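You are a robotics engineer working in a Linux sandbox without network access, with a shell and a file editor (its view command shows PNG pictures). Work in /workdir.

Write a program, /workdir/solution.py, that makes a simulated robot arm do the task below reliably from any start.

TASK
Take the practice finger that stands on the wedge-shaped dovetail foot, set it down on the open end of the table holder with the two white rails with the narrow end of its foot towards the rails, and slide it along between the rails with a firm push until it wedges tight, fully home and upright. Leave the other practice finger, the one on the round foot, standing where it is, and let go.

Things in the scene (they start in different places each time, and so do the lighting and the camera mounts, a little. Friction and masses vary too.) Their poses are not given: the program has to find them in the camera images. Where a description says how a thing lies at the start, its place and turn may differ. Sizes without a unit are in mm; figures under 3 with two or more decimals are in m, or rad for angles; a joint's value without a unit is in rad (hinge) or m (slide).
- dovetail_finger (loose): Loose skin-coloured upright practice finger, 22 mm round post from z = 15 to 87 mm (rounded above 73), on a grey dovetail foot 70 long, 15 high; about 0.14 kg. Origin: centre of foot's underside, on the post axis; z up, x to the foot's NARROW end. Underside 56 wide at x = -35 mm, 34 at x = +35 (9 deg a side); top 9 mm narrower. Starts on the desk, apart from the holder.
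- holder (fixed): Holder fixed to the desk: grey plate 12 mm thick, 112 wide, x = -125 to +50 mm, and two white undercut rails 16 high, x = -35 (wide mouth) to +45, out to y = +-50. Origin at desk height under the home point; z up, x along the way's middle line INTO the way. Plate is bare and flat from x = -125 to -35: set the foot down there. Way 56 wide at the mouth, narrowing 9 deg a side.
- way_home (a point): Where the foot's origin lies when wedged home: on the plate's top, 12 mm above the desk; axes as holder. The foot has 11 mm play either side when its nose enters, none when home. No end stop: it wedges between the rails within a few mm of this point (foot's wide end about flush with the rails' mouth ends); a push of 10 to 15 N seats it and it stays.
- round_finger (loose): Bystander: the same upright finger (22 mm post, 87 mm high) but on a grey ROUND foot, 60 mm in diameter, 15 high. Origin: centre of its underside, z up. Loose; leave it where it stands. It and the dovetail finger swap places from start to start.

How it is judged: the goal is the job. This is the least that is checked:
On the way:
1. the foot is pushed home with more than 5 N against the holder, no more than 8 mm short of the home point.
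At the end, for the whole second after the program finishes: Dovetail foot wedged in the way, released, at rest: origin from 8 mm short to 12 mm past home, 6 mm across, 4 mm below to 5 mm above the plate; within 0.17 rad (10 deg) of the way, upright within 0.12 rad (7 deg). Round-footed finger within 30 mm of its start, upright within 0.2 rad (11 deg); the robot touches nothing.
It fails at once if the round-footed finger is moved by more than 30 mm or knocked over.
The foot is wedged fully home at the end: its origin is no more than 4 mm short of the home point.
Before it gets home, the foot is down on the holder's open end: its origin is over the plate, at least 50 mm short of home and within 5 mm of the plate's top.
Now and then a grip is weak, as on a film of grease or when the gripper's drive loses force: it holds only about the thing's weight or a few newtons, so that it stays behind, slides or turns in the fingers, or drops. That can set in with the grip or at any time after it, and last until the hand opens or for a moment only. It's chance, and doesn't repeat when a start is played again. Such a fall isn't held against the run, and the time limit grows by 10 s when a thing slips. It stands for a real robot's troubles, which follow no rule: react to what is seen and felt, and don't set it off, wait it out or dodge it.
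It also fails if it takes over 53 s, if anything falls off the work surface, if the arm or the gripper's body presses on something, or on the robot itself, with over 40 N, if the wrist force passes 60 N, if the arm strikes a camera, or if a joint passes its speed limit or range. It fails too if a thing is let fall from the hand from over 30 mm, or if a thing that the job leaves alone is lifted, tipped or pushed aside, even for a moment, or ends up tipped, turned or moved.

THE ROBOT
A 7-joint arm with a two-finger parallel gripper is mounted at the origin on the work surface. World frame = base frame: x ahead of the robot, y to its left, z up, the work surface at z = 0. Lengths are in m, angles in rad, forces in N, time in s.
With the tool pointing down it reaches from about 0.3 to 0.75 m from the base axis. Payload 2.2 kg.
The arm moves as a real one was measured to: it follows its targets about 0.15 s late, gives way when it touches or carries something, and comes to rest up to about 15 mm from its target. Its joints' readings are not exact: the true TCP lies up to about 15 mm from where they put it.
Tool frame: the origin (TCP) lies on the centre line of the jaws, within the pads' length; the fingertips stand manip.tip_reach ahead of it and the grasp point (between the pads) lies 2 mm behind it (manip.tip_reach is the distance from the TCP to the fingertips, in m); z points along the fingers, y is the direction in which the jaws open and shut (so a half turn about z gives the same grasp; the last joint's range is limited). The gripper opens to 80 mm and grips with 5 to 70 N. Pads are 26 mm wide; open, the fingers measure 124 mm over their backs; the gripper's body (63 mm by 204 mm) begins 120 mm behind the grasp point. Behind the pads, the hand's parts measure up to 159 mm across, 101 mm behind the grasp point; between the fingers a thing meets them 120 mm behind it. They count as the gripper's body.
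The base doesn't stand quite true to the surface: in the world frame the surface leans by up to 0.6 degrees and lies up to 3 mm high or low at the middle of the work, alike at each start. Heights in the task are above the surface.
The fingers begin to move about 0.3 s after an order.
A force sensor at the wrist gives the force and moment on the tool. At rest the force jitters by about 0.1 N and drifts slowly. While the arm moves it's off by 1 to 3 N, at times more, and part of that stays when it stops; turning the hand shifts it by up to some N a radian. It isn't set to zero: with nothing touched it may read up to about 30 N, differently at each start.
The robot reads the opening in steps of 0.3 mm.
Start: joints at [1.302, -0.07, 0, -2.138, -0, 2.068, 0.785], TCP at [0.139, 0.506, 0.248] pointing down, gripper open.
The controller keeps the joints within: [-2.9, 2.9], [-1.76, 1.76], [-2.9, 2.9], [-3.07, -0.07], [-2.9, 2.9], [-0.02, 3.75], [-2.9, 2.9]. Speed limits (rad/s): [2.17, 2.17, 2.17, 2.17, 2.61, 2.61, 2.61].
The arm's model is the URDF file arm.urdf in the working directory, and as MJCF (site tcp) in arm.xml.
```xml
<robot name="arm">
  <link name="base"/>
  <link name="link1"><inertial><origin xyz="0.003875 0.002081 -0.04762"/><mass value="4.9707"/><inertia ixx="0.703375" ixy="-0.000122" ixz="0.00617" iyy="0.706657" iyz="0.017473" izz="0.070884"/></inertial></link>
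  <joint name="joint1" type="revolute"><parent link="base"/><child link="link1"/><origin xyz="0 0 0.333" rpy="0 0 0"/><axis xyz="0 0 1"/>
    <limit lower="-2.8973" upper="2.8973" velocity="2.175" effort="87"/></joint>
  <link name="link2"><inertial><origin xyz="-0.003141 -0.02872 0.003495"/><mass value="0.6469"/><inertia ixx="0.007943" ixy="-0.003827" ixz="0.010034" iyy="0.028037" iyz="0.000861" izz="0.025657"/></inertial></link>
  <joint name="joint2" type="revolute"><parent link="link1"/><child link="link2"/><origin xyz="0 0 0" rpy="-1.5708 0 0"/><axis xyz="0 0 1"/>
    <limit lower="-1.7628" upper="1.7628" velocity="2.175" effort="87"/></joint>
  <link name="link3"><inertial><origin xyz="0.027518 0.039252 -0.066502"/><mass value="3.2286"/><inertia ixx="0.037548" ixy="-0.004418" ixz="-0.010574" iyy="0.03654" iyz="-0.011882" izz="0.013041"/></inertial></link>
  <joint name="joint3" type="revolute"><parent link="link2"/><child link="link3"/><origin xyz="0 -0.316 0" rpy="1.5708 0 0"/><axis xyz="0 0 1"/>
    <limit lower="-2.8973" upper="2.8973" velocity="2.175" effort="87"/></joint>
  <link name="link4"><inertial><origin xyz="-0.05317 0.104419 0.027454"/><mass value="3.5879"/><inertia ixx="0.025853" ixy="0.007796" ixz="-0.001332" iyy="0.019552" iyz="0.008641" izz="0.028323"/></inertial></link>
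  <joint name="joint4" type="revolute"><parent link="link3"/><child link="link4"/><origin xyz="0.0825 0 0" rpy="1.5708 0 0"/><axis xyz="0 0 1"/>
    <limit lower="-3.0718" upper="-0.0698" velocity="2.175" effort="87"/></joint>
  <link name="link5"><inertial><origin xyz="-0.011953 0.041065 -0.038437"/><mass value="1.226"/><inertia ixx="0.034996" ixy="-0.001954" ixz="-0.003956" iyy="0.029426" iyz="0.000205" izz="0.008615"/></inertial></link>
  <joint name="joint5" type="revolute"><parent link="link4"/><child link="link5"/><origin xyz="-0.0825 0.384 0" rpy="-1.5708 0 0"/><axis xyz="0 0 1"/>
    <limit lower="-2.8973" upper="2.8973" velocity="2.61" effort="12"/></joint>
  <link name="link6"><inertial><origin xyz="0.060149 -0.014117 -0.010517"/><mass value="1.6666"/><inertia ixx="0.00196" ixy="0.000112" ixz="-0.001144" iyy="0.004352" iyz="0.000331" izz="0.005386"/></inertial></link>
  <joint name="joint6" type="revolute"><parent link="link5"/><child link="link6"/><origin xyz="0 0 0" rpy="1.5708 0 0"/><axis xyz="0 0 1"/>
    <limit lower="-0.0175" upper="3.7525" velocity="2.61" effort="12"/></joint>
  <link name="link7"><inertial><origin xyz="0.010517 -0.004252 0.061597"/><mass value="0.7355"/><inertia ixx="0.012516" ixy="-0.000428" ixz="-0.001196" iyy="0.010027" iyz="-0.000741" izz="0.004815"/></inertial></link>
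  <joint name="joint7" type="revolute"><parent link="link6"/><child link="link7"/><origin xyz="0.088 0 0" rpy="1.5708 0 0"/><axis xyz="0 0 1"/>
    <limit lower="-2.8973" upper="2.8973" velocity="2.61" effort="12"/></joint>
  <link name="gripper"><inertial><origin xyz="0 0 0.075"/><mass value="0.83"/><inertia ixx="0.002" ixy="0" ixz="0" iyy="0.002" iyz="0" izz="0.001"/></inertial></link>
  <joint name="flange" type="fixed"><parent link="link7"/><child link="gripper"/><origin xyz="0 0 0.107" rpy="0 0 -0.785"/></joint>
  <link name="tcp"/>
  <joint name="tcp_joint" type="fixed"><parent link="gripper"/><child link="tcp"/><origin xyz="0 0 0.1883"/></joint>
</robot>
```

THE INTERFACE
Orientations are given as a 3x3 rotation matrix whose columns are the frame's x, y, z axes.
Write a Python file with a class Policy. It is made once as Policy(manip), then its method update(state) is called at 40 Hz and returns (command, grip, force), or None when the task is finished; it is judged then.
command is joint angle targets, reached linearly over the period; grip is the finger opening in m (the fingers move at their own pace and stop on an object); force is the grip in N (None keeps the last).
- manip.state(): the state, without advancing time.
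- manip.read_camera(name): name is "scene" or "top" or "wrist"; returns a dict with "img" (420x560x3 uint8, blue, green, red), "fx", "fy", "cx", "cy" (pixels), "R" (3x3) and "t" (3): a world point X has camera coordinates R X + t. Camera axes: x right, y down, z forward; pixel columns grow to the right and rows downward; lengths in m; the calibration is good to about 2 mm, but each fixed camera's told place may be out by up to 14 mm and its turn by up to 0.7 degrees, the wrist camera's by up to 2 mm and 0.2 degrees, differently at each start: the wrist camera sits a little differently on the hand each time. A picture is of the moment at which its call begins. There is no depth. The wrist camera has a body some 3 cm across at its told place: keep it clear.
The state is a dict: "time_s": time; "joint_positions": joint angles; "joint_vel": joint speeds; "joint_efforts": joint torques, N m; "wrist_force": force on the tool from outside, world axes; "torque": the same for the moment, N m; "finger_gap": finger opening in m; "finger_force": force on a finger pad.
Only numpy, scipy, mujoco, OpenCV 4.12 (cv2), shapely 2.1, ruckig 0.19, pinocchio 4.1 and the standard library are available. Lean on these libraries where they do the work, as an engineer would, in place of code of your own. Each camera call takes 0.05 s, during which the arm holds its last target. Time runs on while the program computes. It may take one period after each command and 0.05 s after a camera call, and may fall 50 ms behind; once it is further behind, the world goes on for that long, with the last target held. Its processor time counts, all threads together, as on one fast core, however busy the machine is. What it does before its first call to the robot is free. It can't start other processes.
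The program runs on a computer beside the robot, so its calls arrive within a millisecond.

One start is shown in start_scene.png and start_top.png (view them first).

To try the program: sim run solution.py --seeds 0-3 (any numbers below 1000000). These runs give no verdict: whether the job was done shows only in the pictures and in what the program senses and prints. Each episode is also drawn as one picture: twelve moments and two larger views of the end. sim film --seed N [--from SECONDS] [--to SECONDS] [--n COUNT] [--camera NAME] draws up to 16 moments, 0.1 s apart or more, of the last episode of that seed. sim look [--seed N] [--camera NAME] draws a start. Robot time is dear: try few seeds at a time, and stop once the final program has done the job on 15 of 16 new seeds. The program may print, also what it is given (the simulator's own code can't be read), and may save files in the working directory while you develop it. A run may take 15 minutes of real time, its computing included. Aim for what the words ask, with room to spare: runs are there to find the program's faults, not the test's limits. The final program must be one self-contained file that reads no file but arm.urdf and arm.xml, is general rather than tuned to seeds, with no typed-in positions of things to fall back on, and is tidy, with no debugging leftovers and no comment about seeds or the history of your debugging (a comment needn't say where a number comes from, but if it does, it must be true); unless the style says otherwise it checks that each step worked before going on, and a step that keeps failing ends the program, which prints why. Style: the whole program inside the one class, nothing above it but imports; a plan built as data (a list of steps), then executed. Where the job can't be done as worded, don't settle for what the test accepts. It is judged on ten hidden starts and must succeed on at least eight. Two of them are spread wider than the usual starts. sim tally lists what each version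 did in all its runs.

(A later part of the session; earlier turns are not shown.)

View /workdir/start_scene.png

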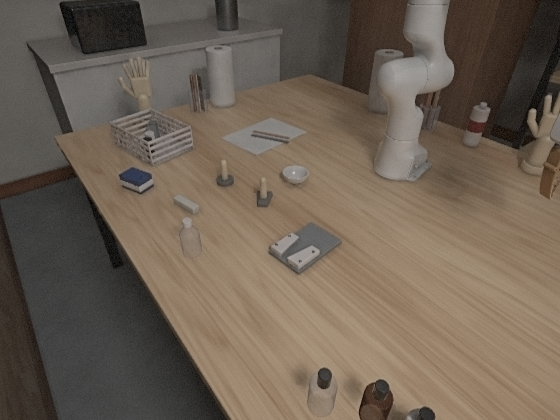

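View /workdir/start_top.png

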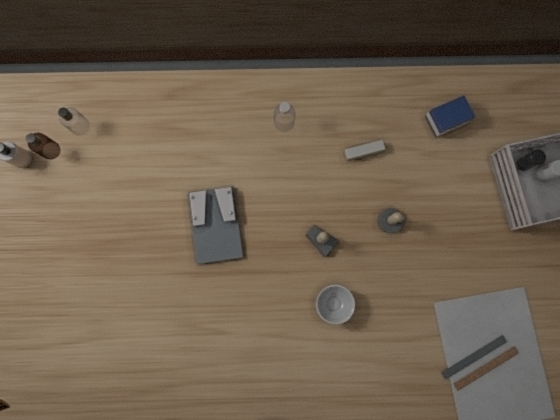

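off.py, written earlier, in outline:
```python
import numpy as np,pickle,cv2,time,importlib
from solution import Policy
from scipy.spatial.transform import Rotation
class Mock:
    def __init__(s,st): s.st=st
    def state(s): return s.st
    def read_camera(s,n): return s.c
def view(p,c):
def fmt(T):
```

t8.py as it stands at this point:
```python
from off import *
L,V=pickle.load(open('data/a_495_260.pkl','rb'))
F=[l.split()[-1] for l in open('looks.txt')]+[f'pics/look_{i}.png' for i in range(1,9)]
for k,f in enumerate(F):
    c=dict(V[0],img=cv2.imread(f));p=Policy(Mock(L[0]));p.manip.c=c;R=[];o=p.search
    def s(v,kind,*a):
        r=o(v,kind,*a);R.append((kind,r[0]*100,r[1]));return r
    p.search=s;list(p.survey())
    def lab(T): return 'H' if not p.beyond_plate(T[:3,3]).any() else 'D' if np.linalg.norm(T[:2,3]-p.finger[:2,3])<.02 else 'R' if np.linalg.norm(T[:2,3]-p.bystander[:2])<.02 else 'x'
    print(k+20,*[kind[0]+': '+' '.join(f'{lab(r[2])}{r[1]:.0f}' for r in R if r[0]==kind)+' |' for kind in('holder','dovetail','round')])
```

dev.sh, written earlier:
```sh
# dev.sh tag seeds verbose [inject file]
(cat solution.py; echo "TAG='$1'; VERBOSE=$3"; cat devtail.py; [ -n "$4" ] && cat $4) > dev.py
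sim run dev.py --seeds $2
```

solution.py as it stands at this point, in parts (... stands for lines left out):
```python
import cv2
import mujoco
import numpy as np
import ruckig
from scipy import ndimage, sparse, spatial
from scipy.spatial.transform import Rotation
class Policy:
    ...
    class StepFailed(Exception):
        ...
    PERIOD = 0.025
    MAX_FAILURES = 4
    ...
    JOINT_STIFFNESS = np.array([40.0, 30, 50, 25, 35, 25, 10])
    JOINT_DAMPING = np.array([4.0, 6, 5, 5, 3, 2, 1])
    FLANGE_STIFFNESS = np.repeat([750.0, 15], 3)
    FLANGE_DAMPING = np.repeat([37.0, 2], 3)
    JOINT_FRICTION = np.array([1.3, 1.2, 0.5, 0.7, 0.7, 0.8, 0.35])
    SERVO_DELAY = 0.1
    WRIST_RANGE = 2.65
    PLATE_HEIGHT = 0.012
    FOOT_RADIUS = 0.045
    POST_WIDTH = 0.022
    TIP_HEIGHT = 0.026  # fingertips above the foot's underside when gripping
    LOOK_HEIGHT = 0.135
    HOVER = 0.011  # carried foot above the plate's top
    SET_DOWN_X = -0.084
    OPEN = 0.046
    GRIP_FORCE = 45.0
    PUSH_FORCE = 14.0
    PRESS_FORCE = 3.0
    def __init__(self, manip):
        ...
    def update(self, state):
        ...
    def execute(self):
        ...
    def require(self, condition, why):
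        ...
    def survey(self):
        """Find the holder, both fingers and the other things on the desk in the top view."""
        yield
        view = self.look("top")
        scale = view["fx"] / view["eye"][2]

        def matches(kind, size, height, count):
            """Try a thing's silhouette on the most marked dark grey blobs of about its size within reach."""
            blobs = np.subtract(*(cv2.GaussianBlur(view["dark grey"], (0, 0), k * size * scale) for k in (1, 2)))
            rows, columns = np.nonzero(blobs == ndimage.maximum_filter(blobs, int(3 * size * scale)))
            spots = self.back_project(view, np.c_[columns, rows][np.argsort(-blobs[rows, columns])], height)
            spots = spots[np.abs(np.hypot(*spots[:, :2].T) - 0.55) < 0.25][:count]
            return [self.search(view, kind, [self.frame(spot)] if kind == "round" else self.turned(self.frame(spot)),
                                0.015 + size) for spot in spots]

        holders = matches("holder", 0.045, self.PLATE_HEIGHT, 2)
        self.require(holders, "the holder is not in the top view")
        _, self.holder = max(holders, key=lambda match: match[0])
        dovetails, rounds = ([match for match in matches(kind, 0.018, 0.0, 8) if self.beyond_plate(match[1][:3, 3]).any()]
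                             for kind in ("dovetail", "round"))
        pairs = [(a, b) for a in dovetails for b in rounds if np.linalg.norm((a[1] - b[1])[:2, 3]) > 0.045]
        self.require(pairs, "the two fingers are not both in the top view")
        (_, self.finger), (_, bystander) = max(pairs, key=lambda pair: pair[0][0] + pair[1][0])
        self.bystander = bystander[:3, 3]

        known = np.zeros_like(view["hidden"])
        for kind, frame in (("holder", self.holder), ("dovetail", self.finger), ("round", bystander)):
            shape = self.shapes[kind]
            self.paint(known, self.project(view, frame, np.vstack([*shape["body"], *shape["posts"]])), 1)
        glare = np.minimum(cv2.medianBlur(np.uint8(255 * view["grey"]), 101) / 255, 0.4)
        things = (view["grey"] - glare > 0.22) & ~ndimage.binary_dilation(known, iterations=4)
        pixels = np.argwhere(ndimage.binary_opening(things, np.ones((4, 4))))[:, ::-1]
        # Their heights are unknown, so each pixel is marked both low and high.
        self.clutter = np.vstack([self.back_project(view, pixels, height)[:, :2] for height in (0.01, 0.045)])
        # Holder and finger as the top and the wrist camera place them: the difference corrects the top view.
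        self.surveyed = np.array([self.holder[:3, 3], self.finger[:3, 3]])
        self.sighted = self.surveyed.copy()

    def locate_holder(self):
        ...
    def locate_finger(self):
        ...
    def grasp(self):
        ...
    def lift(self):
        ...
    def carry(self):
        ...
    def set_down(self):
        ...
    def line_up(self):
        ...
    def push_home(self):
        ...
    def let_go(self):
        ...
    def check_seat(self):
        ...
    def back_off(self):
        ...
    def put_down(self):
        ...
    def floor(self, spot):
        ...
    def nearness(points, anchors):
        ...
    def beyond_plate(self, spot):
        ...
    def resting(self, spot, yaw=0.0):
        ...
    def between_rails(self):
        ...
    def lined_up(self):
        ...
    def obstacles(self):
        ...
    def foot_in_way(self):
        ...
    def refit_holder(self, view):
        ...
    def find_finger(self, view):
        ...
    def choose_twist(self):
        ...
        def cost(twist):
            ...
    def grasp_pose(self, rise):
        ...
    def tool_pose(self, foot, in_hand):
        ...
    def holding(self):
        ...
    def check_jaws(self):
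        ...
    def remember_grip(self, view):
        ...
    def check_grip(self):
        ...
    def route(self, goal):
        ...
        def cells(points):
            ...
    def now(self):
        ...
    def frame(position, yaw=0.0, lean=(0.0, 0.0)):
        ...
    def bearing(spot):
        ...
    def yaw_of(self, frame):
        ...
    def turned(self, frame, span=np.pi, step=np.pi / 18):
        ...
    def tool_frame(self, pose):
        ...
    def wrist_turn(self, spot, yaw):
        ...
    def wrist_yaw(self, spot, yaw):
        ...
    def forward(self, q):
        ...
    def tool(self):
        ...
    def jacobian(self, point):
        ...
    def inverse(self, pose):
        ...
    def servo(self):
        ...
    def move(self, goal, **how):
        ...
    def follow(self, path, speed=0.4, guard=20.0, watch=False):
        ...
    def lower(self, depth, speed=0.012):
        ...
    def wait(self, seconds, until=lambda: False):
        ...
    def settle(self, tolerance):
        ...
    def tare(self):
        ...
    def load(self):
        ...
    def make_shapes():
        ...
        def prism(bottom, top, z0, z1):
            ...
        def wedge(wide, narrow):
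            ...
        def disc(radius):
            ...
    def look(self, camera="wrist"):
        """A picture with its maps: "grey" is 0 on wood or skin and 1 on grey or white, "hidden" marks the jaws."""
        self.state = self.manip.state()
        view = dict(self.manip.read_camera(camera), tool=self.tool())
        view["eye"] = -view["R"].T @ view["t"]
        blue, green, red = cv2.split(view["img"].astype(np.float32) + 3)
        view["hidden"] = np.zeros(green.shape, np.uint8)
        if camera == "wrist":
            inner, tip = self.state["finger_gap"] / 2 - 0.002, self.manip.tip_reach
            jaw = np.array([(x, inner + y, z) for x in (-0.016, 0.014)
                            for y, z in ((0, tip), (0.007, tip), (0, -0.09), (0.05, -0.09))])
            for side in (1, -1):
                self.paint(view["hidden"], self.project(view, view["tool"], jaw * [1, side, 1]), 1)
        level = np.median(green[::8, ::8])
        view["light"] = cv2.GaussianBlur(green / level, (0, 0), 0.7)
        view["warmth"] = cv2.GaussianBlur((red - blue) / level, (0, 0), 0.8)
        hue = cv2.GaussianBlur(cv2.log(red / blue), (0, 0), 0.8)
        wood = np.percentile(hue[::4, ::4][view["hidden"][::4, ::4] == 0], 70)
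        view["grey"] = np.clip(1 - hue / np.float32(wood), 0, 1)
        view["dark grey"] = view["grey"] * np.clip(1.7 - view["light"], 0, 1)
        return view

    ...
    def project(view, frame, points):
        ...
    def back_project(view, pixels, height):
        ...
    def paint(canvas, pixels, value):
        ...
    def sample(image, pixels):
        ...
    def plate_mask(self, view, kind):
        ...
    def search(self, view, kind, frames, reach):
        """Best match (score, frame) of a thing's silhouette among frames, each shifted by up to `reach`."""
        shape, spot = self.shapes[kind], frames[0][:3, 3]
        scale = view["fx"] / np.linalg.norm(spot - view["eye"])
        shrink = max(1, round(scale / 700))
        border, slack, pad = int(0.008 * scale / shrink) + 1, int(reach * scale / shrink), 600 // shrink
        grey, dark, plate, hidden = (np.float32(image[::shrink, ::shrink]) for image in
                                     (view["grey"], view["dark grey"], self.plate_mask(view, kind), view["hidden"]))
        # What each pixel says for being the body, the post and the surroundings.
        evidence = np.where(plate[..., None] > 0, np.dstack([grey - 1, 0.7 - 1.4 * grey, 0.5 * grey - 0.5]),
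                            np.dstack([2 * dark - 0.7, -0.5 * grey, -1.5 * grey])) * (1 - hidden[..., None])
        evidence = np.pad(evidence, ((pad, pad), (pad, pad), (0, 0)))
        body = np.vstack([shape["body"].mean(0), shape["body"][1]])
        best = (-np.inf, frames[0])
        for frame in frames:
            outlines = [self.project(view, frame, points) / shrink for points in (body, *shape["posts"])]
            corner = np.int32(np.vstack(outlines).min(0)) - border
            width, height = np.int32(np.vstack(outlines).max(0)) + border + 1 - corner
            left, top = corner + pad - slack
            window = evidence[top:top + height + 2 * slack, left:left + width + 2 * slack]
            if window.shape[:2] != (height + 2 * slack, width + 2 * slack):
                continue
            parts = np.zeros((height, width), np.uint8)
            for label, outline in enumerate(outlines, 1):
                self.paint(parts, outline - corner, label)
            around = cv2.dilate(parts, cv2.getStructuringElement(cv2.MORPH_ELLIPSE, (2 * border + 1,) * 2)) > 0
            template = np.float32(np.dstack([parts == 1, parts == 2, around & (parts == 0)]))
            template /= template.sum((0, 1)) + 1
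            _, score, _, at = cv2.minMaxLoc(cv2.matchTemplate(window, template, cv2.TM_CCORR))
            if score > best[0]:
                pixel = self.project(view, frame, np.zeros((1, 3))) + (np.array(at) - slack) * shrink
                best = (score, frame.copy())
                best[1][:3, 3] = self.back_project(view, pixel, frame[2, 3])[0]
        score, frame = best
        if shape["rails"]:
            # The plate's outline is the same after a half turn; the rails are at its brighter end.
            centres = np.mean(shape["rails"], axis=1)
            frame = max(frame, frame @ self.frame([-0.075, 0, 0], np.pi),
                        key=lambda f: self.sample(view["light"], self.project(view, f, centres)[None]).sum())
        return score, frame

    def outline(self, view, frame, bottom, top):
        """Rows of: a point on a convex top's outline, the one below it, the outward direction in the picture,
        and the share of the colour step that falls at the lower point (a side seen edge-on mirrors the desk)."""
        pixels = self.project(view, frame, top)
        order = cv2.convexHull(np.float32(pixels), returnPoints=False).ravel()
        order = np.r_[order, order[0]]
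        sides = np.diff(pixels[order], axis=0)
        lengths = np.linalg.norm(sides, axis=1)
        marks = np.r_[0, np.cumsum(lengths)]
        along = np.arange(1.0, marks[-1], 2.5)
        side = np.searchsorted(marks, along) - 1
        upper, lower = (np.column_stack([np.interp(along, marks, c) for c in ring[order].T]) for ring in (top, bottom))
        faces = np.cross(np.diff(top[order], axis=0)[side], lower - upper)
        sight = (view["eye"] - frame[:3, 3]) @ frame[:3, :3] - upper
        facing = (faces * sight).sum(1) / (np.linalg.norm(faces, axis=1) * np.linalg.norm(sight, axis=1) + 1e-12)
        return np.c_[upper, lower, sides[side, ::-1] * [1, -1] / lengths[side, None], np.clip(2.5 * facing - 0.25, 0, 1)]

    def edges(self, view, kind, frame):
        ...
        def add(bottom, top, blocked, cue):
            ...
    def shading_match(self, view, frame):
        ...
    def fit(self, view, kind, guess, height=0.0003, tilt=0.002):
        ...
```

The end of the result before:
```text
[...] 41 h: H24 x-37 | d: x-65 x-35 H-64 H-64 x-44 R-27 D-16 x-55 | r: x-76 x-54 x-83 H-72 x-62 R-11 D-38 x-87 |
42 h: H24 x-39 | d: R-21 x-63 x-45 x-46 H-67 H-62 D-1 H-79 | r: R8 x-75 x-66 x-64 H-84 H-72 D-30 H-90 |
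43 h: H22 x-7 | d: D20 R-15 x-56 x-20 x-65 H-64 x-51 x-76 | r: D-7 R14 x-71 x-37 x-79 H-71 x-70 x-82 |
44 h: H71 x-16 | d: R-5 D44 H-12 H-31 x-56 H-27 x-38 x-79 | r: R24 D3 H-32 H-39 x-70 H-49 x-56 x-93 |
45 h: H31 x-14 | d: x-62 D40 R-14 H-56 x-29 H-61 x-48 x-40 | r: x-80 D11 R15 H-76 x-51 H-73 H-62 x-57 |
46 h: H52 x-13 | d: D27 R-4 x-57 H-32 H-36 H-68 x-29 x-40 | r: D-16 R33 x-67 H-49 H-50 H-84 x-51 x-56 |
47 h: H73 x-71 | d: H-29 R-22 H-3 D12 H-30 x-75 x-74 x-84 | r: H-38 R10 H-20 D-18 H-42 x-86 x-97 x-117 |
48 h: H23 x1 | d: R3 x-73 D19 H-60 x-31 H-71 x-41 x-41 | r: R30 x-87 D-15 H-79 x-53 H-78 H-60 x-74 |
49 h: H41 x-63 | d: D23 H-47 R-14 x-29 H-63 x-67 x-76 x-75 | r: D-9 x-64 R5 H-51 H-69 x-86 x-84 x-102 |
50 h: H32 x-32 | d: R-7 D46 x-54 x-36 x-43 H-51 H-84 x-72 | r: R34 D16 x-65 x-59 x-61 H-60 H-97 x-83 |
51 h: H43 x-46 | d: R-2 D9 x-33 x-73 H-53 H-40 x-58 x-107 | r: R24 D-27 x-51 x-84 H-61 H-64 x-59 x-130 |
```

```bash
cd /workdir; cat > t9.py <<'E'
from off import *
L,V=pickle.load(open('data/a_495_260.pkl','rb'))
F=[l.split()[-1] for l in open('looks.txt')];O=[]
for k in (13,15,21,1):
    c=dict(V[0],img=cv2.imread(F[k]));p=Policy(Mock(L[0]));v=view(p,c);s=np.s_[90:360,130:500]
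    O.append(np.hstack([np.uint8(np.clip(a[s]*255,0,255)) for a in(v['grey'],v['light']*.6,v['dark grey'])]))
    list(p.survey());u=np.int32(p.project(v,p.holder,np.array([[-.08,0,0],[0,.035,.016]])));w=np.int32(p.project(v,p.finger,np.array([[-.025,0,.015],[.025,0,.015],[0,0,.07]])))
    print([(round(float(v['light'][b,a]),2),round(float(v['grey'][b,a]),2)) for a,b in np.vstack([u,w])],np.median(v['grey']))
cv2.imwrite('m.png',cv2.resize(np.vstack(O),None,fx=1.5,fy=1.5))
E
python t9.py
```

View /workdir/m.png

```text
[(1.02, 1.0), (1.52, 0.95), (0.77, 0.82), (0.63, 1.0), (1.16, 0.43)] 0.059007287
[(1.01, 1.0), (1.31, 0.97), (0.97, 0.89), (0.99, 0.88), (1.47, 0.34)] 0.056921393
[(0.96, 1.0), (1.44, 0.94), (1.03, 0.9), (0.96, 0.91), (1.29, 0.34)] 0.053381264
[(1.02, 1.0), (1.42, 0.98), (0.88, 0.9), (0.85, 0.75), (1.42, 0.45)] 0.06598538
```

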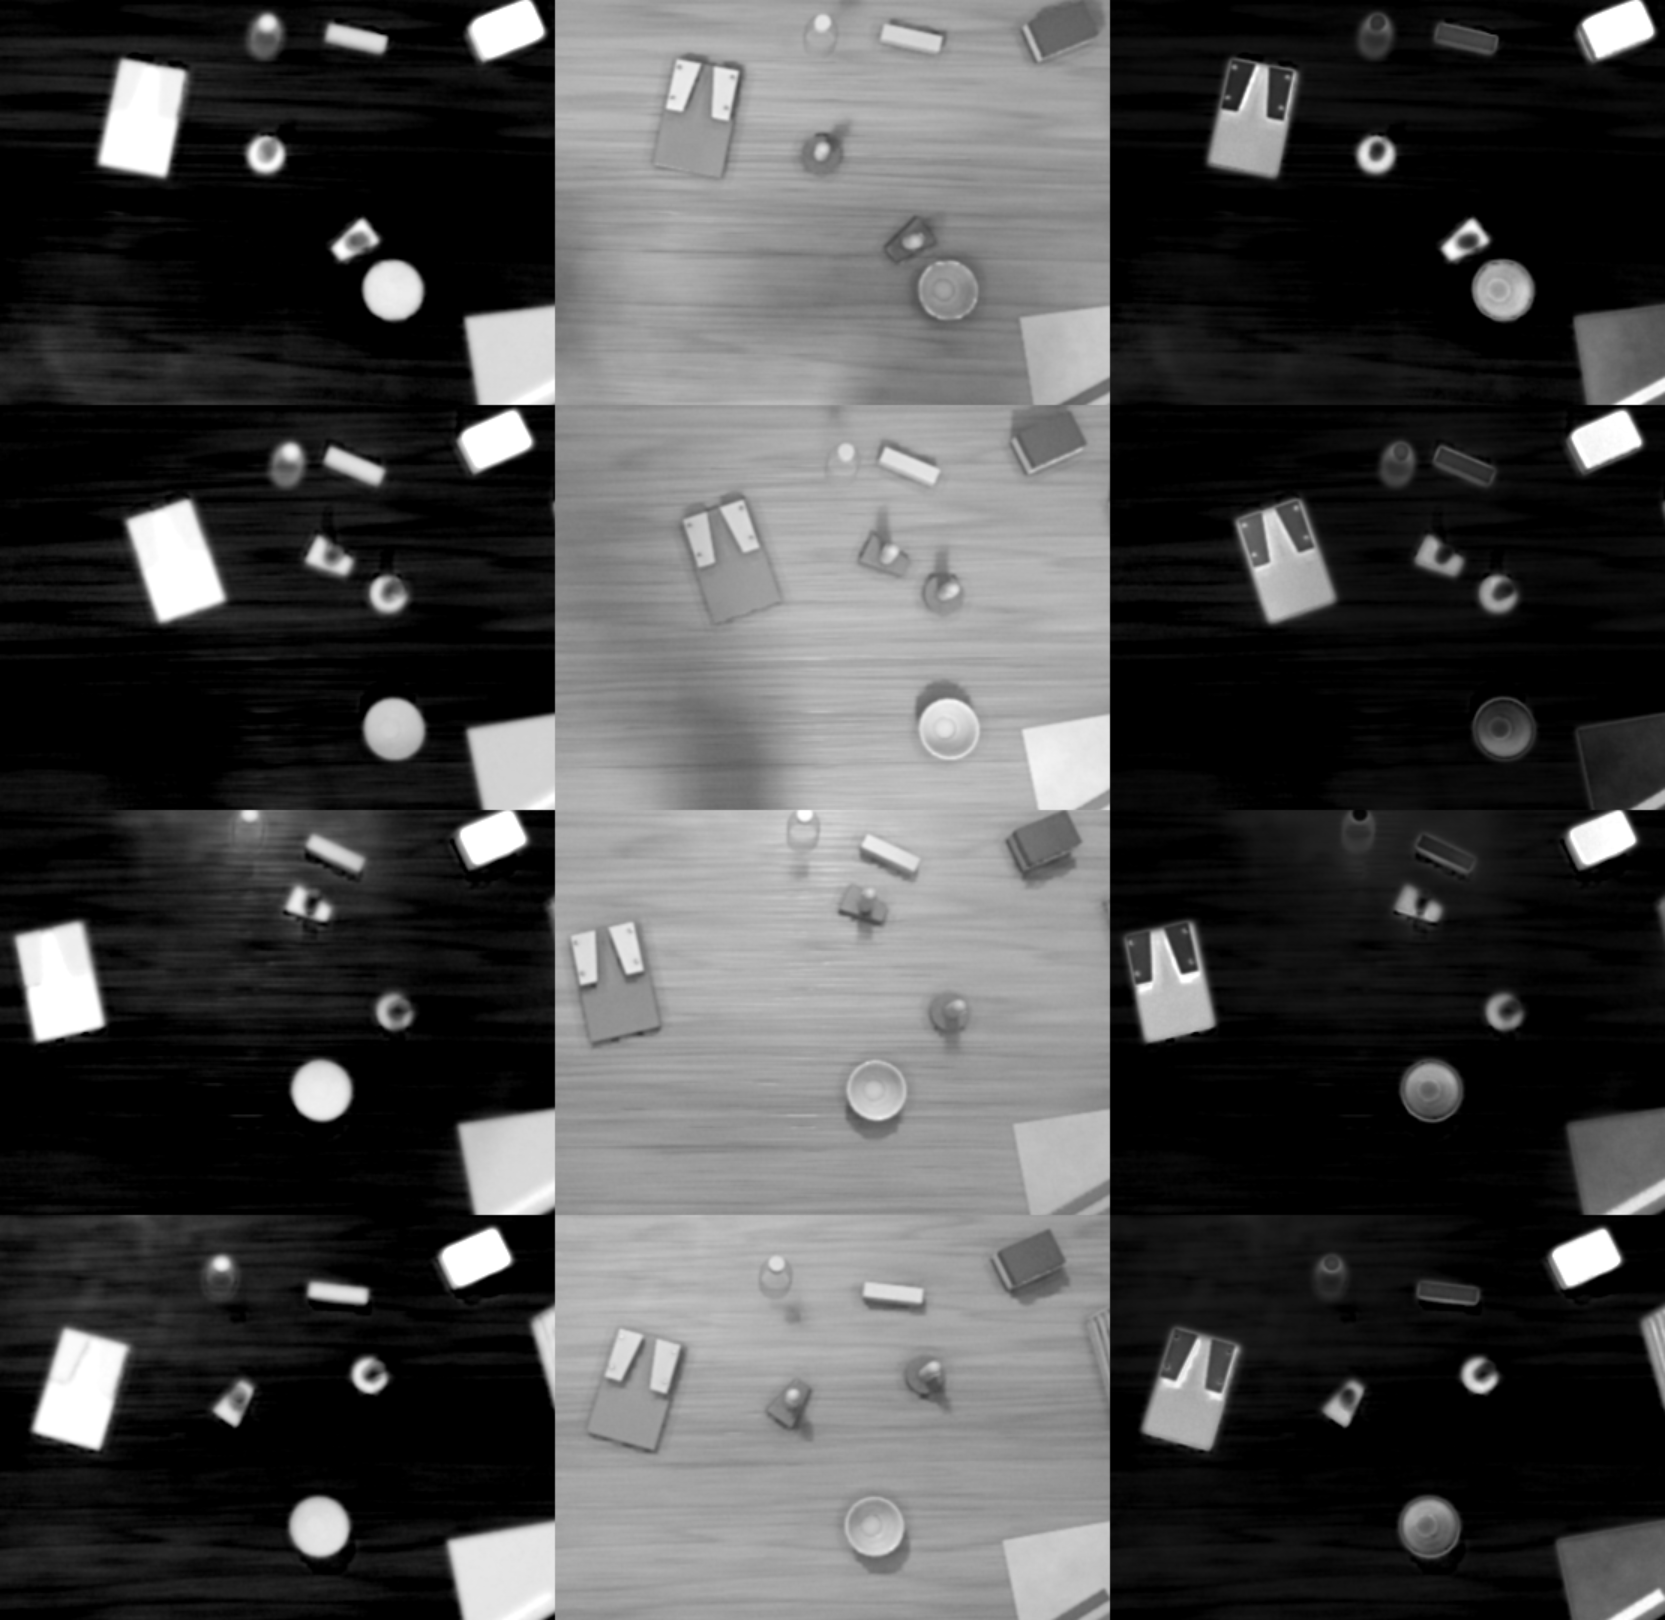

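```bash
cd /workdir; python - <<'E'
s=open('solution.py').read()
def rep(a,b):
    global s
    assert s.count(a)>=1,a
    s=s.replace(a,b)
def block(a,b,new):
    global s
    i=s.index(a);j=s.index(b,i);s=s[:i]+new+s[j:]
rep("level = np.median(green[::8, ::8])","level = np.float32(np.percentile(green[::8, ::8], 70))")
block("        # What each pixel says","        evidence = np.pad",'''        # What each pixel says for being the body, a part on it (rail or post) and the surroundings.
        on_desk = np.dstack([2 * dark - 0.7, grey - 2 * dark if shape["rails"] else -0.5 * grey, -1.5 * grey])
        on_plate = np.dstack([grey - 1, 0.7 - 1.4 * grey, 0.5 * grey - 0.5])
        evidence = np.where(plate[..., None] > 0, on_plate, on_desk) * (1 - hidden[..., None])
''')
rep('for points in (body, *shape["posts"])]','for points in (body, *shape["posts"], *shape["rails"])]')
rep("parts == 2,","parts > 1,")
block("        score, frame = best\n","    def outline","        return best\n\n")
open('solution.py','w').write(s)
E
python t8.py | cut -c1-150; python t7.py
```

View /workdir/m.png

```text
20 h: H81 x-33 | d: D24 x-39 H-53 H-58 R-24 x-71 x-100 x-94 | r: D-1 x-58 H-61 H-76 R-8 x-83 x-130 x-112 |
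21 h: H49 x-24 | d: R2 D2 x-61 x-30 x-30 H-62 x-65 x-81 | r: R28 D-33 x-73 x-52 H-51 H-70 x-74 x-92 |
22 h: H67 x-22 | d: D42 R13 x-56 x-20 x-28 H-46 H-78 x-41 | r: D-6 R42 x-65 x-41 x-51 H-59 H-94 x-58 |
23 h: H72 x-18 | d: x-52 R-21 x-33 H-50 H-62 x-42 D-5 x-72 | r: x-67 R4 H-55 H-60 H-77 x-66 D-35 x-83 |
24 h: H71 x-29 | d: x-61 R-15 D26 H-39 x-21 H-53 x-40 x-61 | r: x-73 R17 D-13 H-49 x-41 H-69 x-57 x-80 |
25 h: H53 x-33 | d: H-30 H-23 x-51 R-19 H-55 D16 x-38 x-75 | r: H-39 H-39 x-64 R6 H-65 D-5 x-57 x-87 |
26 h: H40 x-17 | d: D22 H-21 R-5 H-34 H-24 x-61 x-65 x-75 | r: D-12 H-31 R15 H-50 H-41 x-74 x-86 x-105 |
27 h: H75 x-18 | d: x-60 R-11 D8 x-42 H-50 x-41 H-68 x-75 | r: x-75 R16 D-22 x-58 H-61 x-63 H-83 x-81 |
28 h: H77 x-14 | d: x-47 R-5 H-20 H-36 x-33 H-61 D18 x-74 | r: x-64 R35 H-34 H-45 x-55 H-72 D-15 x-84 |
29 h: H83 x-16 | d: D34 R-5 x-61 x-21 H-42 H-66 x-39 x-49 | r: D-3 R37 x-73 x-42 H-52 H-83 H-54 x-66 |
30 h: H60 x-20 | d: R-4 x-53 D24 x-34 H-59 H-49 x-59 x-82 | r: R26 x-71 D-18 H-50 H-73 H-57 x-77 x-110 |
31 h: H52 x-35 | d: R-17 H-49 D12 x-47 x-64 H-63 x-69 x-81 | r: R6 H-62 D-12 x-64 x-78 H-70 x-91 x-109 |
32 h: H47 x-35 | d: D33 R16 x-68 x-30 x-57 H-59 H-42 x-34 | r: D-10 R45 x-86 x-52 x-71 H-66 H-61 x-45 |
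33 h: H72 x-1 | d: R-3 x-37 x-31 D28 x-42 H-61 H-65 x-43 | r: R27 x-50 x-51 D-14 x-58 H-79 H-73 x-77 |
34 h: H51 x-30 | d: x-50 H-18 H-43 H-50 x-42 R-12 D1 x-79 | r: x-63 H-33 H-50 H-63 x-61 R7 D-26 x-87 |
35 h: H40 x-35 | d: x-44 H-43 R-22 D4 H-66 x-63 x-69 x-69 | r: H-61 H-61 R-2 D-24 H-73 x-82 x-76 x-98 |
36 h: H56 x-25 | d: x-52 D22 R-24 H-48 H-25 H-59 x-35 x-75 | r: x-66 D-6 R-3 H-55 H-42 H-76 x-56 x-86 |
37 h: H69 x-26 | d: R2 D35 x-63 x-36 H-41 H-39 x-30 x-58 | r: R38 D6 x-71 H-49 H-49 H-61 x-51 x-65 |
38 h: H55 x-27 | d: R-5 x-48 H-41 D13 H-42 H-49 x-39 x-50 | r: R16 x-62 H-54 D-17 H-58 H-61 x-62 x-85 |
39 h: H79 x-36 | d: D18 x-60 x-28 x-37 H-51 R-28 H-66 x-81 | r: D-19 x-70 H-49 x-58 H-61 R-9 H-83 x-89 |
40 h: H64 x-24 | d: R6 D9 x-70 H-48 x-58 x-27 x-40 x-68 | r: R30 D-26 x-84 H-57 H-70 x-48 H-55 x-83 |
41 h: H77 x-30 | d: x-58 x-27 H-52 H-52 x-34 R-22 D-7 x-85 | r: x-71 H-47 H-60 H-73 x-52 R-6 D-31 x-92 |
42 h: H50 x-31 | d: R-15 x-56 H-38 H-49 x-35 H-54 D5 x-67 | r: R14 x-68 H-56 H-59 x-55 H-70 D-25 x-76 |
43 h: H58 x-23 | d: D27 R-8 x-51 x-15 H-57 H-52 x-42 x-64 | r: D-0 R23 x-60 x-32 x-71 H-59 H-59 x-71 |
44 h: H56 x-31 | d: R-4 D44 H-2 H-19 x-48 H-21 x-29 x-71 | r: R25 D4 H-23 H-27 x-64 H-42 x-46 x-78 |
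45 h: H71 x-35 | d: x-58 D40 R-12 H-50 x-24 H-51 H-38 x-32 | r: x-69 D11 R16 H-69 x-45 H-63 H-53 x-47 |
46 h: H78 x-25 | d: D29 R-0 x-50 H-22 H-27 H-60 x-23 x-31 | r: D-14 R37 x-59 H-41 H-40 H-77 x-45 x-46 |
47 h: H54 x-27 | d: R-13 H-17 H7 D20 H-25 x-65 x-59 x-67 | r: R21 H-28 H-9 D-11 H-34 x-79 x-82 x-102 |
48 h: H71 x-35 | d: R5 x-67 D22 H-52 x-23 H-59 x-32 x-30 | r: R32 x-83 D-13 x-70 x-45 H-66 H-49 x-42 |
49 h: H36 x-38 | d: D25 R-4 H-37 H-14 H-44 x-65 x-48 x-32 | r: D-7 R17 H-53 H-34 H-49 x-76 x-68 x-49 |
50 h: H79 x-21 | d: R-2 D49 x-47 H-35 H-39 x-30 H-71 x-58 | r: R41 D19 x-60 H-51 H-49 x-52 H-89 x-67 |
51 h: H67 x-29 | d: D19 R6 x-61 x-24 H-39 H-28 x-44 x-82 | r: D-19 R33 x-75 H-43 H-47 H-52 x-45 x-99 |
20 0.94 0.08 twist 0.0 legs 1 room 33.0 33.0 40.0 [ 24.  -1. -26.  -7.]
21 0.94 0.03 twist 0.0 legs 1 room 140.0 41.0 41.0 [  2. -31.  -2.  29.]
22 0.84 0.03 twist 0.0 legs 1 room 208.0 39.0 39.0 [42. -3.  9. 42.]
23 0.88 0.03 twist 0.0 legs 1 room 51.0 22.0 22.0 [ -5. -35. -24.   3.]
24 0.97 0.03 twist 0.0 legs 1 room 95.0 27.0 27.0 [ 26. -12. -16.  17.]
25 0.96 0.02 twist 0.0 legs 1 room 14.0 14.0 38.0 [ 16.  -6. -25.   6.]
26 0.92 0.03 twist 0.0 legs 1 room 108.0 39.0 39.0 [ 22. -11.  -9.  15.]
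27 0.94 0.03 twist 0.0 legs 1 room 9.0 9.0 37.0 [  8. -24. -15.  17.]
28 0.94 0.03 twist -0.3 legs 1 room 22.0 22.0 37.0 [ 18. -15.  -9.  35.]
29 0.88 0.03 twist 0.0 legs 1 room 114.0 40.0 40.0 [33. -7. -9. 36.]
30 0.9 0.03 twist -0.45 legs 1 room 79.0 36.0 36.0 [ 24. -15.  -5.  27.]
31 0.96 0.03 twist 0.0 legs 1 room 38.0 22.0 22.0 [ 12. -12. -20.   7.]
32 0.92 0.03 twist 0.0 legs 1 room 125.0 37.0 37.0 [32. -8. 12. 46.]
33 0.89 0.03 twist -0.75 legs 1 room -5.0 -5.0 42.0 [ 28. -13. -15.  27.]
34 0.93 0.03 twist 0.0 legs 1 room 35.0 35.0 35.0 [  2. -27. -19.   7.]
35 0.94 0.03 twist 0.0 legs 1 room 28.0 28.0 34.0 [  4. -22. -22.  -2.]
36 0.84 0.03 twist 0.0 legs 1 room 99.0 33.0 33.0 [ 22.  -7. -29.  -3.]
37 0.9 0.02 twist 0.0 legs 1 room 82.0 14.0 14.0 [36.  5.  0. 38.]
38 0.97 0.03 twist 0.0 legs 1 room 57.0 40.0 40.0 [ 12. -15. -11.  17.]
39 0.91 0.03 twist 0.0 legs 1 room 90.0 40.0 40.0 [ 18. -17. -34.  -8.]
40 0.94 0.03 twist 0.0 legs 1 room 71.0 36.0 36.0 [  7. -26.   3.  30.]
41 0.95 0.03 twist 0.05 legs 1 room 22.0 22.0 44.0 [ -7. -30. -27.  -5.]
42 0.93 0.03 twist -0.05 legs 1 room 3.0 3.0 42.0 [  5. -25. -22.  14.]
43 0.93 0.03 twist 0.0 legs 1 room 95.0 27.0 27.0 [ 27.  -1. -15.  23.]
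34 [-17.5   3.   -0. ] yaw 0.56 up [0.02, -0.01] 0.3
34 [-17.5   3.   -0. ] yaw -0.01 up [0.02, -0.01] 0.3
37 [-1.5  0.1 -0. ] yaw 1.11 up [0.01, 0.0] 0.3
37 [-1.5  0.1 -0. ] yaw 0.54 up [0.01, 0.0] 0.3
38 [-90.    0.4  -0. ] yaw 1.28 up [0.01, -0.07] 0.31
38 [-90.    0.4  -0. ] yaw 0.71 up [0.01, -0.07] 0.33
46 [-1.6  0.2 -0. ] yaw 0.44 up [0.02, 0.0] 0.33
46 [-1.6  0.2 -0. ] yaw 0.73 up [0.02, 0.0] 0.3
21 [-1.   0.3 -0. ] yaw 1.39 up [0.02, 0.01] 0.3
21 [-1.   0.2 -0. ] yaw 1.68 up [0.02, 0.01] 0.3
```

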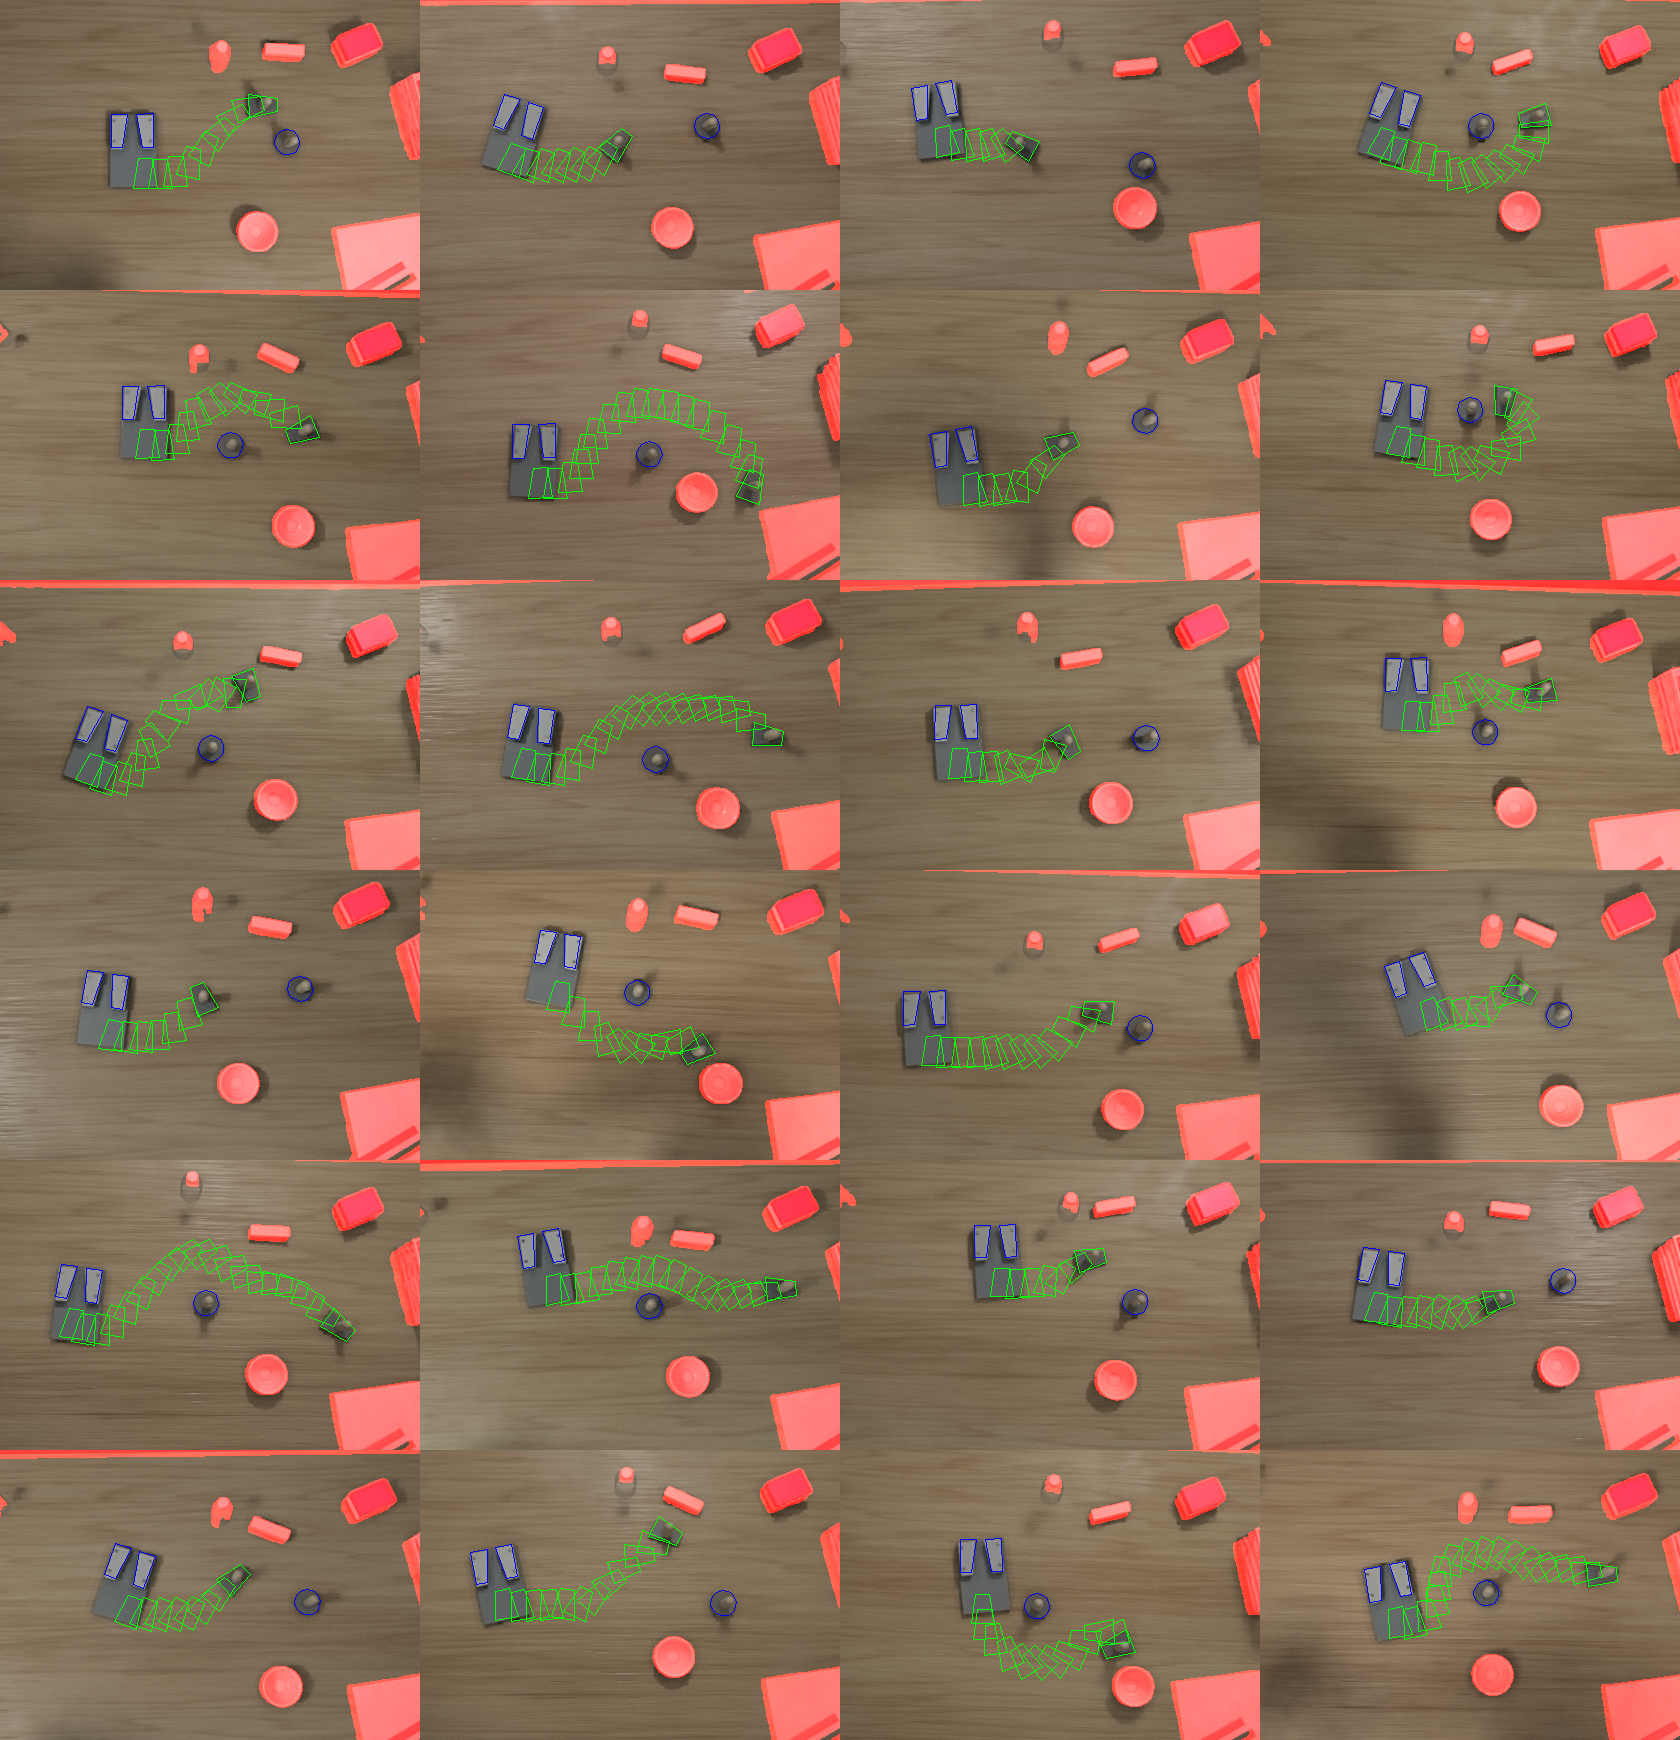

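```bash
cd /workdir; python - <<'E'
s=open('solution.py').read()
def block(a,b,new):
    global s
    i=s.index(a);j=s.index(b,i);s=s[:i]+new+s[j:]
block("        things = (view","        # Their heights",'''        contrast = (view["grey"] - glare) * ~ndimage.binary_dilation(known, iterations=5)
        plain, faint = (ndimage.binary_opening(contrast > least, np.ones((4, 4))) for least in (0.22, 0.08))
        pixels = np.argwhere(ndimage.binary_dilation(plain, iterations=12, mask=faint))[:, ::-1]
''')
open('solution.py','w').write(s)
E
python t7.py | head -24 | cut -c1-70; python -c "
import cv2;i=cv2.imread('/workdir/m.png');cv2.imwrite('/workdir/m1.png',i[870:])"
(cat inj_head.py; echo "def EVENTS(s): return [(edge(.05),LOOSE)]") > i1.py
(cat inj_head.py; echo "def EVENTS(s): return [(edge(.025),LOOSE)]") > i2.py
(cat inj_head.py; echo "def EVENTS(s): return [(edge(.04),BLIP),(way(-.06),SOFT)]") > i3.py
bash dev.sh d 33 1 i1.py; bash dev.sh d 42 1 i2.py;  bash dev.sh d 37 1 i3.py
```

View /workdir/m1.png

```text
20 1.01 0.05 twist 0.0 legs 1 room 33.0 33.0 40.0 [ 24.  -1. -26.  -7.
21 1.02 0.03 twist 0.0 legs 1 room 135.0 41.0 41.0 [  2. -31.  -2.  29
22 0.93 0.03 twist 0.0 legs 1 room 205.0 39.0 39.0 [42. -3.  9. 42.]
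23 0.92 0.03 twist 0.0 legs 1 room 51.0 22.0 22.0 [ -5. -35. -24.   3.
24 0.95 0.03 twist 0.0 legs 1 room 93.0 30.0 30.0 [ 26. -12. -16.  17.
25 0.93 0.02 twist 0.0 legs 1 room 10.0 10.0 38.0 [ 16.  -6. -25.   6.
26 1.04 0.03 twist 0.0 legs 1 room 106.0 39.0 39.0 [ 22. -11.  -9.  15
27 0.98 0.02 twist 0.0 legs 1 room 9.0 9.0 37.0 [  8. -24. -15.  17.]
28 0.9 0.03 twist -0.3 legs 1 room 19.0 19.0 37.0 [ 18. -15.  -9.  35.
29 0.92 0.03 twist 0.0 legs 1 room 111.0 40.0 40.0 [33. -7. -9. 36.]
30 0.99 0.03 twist -0.45 legs 1 room 76.0 36.0 36.0 [ 24. -15.  -5.  2
31 0.97 0.03 twist 0.0 legs 1 room 30.0 22.0 22.0 [ 12. -12. -20.   7.
32 0.98 0.03 twist 0.0 legs 1 room 122.0 37.0 37.0 [32. -8. 12. 46.]
33 0.97 0.03 twist -0.8 legs 1 room -7.0 -7.0 42.0 [ 28. -13. -15.  27
34 0.95 0.03 twist 0.0 legs 1 room 35.0 35.0 35.0 [  2. -27. -19.   7.
35 0.92 0.03 twist 0.0 legs 1 room 28.0 28.0 34.0 [  4. -22. -22.  -2.
36 0.9 0.03 twist 0.0 legs 1 room 99.0 31.0 31.0 [ 22.  -7. -29.  -3.]
37 0.9 0.03 twist 0.0 legs 3 room 81.0 9.0 9.0 [36.  5.  0. 38.]
38 0.93 0.03 twist 0.0 legs 1 room 54.0 40.0 40.0 [ 12. -15. -11.  17.
39 0.9 0.03 twist 0.0 legs 1 room 90.0 40.0 40.0 [ 18. -17. -34.  -8.]
40 0.85 0.03 twist 0.0 legs 1 room 65.0 36.0 36.0 [  7. -26.   3.  30.
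41 0.87 0.03 twist 0.05 legs 1 room 19.0 19.0 44.0 [ -7. -30. -27.  -5
42 0.9 0.03 twist 0.65 legs 1 room -2.0 -2.0 40.0 [  5. -25. -22.  14.
43 0.91 0.03 twist 0.0 legs 1 room 90.0 21.0 21.0 [ 27.  -1. -15.  23.
seed 33: ran (43.28 s, 1.38 s of it while the program computed)
  peaks (forces smoothed over 0.04 s; joint_speed as a share of its limit): {'wrist_N': 13.78, 'joint_speed': 0.64}
  printed:
    --0.00 survey
    --0.03 locate holder
    --3.08 locate finger
    --5.26 grasp
    --9.47 lift
    --10.62 carry
       inject (0.0228, 45, 99, 13.7667) at [-154.  -94.   14.]
    14.1 s: 'carry' failed: the grip is weak
    --16.69 locate finger
    --18.07 grasp
    --23.07 lift
    --24.07 carry
    24.2 s: 'carry' failed: the grip is weak
    --26.24 locate finger
    --26.87 grasp
    --31.31 lift
    --32.31 carry
    --33.38 set down
    --35.33 push home
    --39.63 let go
    --41.58 check seat
    41.7 s: the foot is wedged, -1.8 mm from home.
    /workdir/data/d_670_112.pkl
    changed [0, 0, 0, 0, 0, 0, 0, 0, 0, 0, 0, 0, 4000, 3000, 2000, 0, 2000, 1000, 0, 0, 0, 0, 0, 0, 0, 0, 0, 0, 0] room [0.086 0.046]
    seat [-1.8 -0.2 -0. ] yaw 0.31 up [0.38 0.26]
seed 33 drawn, picture: /workdir/pics/film_12_33.png
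1 run
seed 42: ran (22.78 s, 1.88 s of it while the program computed)
  peaks (forces smoothed over 0.04 s; joint_speed as a share of its limit): {'wrist_N': 2.8, 'joint_speed': 0.63}
  printed:
    --0.00 survey
    --0.03 locate holder
    --3.15 locate finger
    --6.95 grasp
    --11.06 lift
    --12.26 carry
       inject (0.0228, 45, 99, 15.4583) at [-151.    9.   14.]
    15.8 s: 'carry' failed: the grip is weak
    --18.41 locate finger
    19.6 s: 'locate finger' failed: no upright dovetail finger is in view
    --19.61 locate finger
    20.2 s: 'locate finger' failed: no upright dovetail finger is in view
    --20.23 locate finger
    20.7 s: 'locate finger' failed: no upright dovetail finger is in view
    --20.73 locate finger
    21.2 s: 'locate finger' failed: no upright dovetail finger is in view
    Giving up: 'locate finger' keeps failing: no upright dovetail finger is in view
    /workdir/data/d_617_72.pkl
    changed [0, 0, 0, 0, 0, 0, 0, 0, 0, 0, 0, 0, 0, 0, 0, 0, 0, 0, 0, 0] room [-0.001 -0.001]
seed 42 drawn, picture: /workdir/pics/film_13_42.png
1 run
seed 37: ran (52.4 s, 1.82 s of it while the program computed)
  peaks (forces smoothed over 0.04 s; joint_speed as a share of its limit): {'wrist_N': 14.53, 'joint_speed': 0.39}
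  printed:
    --0.00 survey
    --0.03 locate holder
    --3.08 locate finger
    --5.33 grasp
    --9.54 lift
    --10.74 carry
       inject (0.026, 45, 0.2, 17.0167) at [-156.  -13.   13.]
    17.4 s: 'carry' failed: the grip is weak
    --19.69 locate finger
    --20.34 grasp
    --24.82 lift
    --25.82 carry
    --26.50 set down
    --28.70 push home
       inject (0.0, 5, 99, 29.6) at [-59.  -0.  -0.]
    29.6 s: 'push home' failed: the grip is weak
    --31.57 locate finger
    --32.23 grasp
    --36.55 push home
    39.0 s: 'push home' failed: the grip is weak
    --41.00 locate finger
    --41.85 grasp
    --47.00 push home
    --48.62 let go
    --50.58 check seat
    50.7 s: the foot is wedged, -1.5 mm from home.
    /workdir/data/d_692_156.pkl
    changed [0, 0, 0, 0, 0, 0, 0, 0, 0, 0, 0, 0, 0, 0, 0, 0, 0, 0, 0, 0, 0, 0, 0, 0, 0, 0, 0, 0, 0, 0, 0, 0, 0, 0, 0, 0, 0, 0, 0, 0, 0, 0, 0, 0] room [0.058 0.044]
    seat [-1.5 -0.1 -0. ] yaw 1.96 up [0.24 0.05]
seed 37 drawn, picture: /workdir/pics/film_14_37.png
1 run
```

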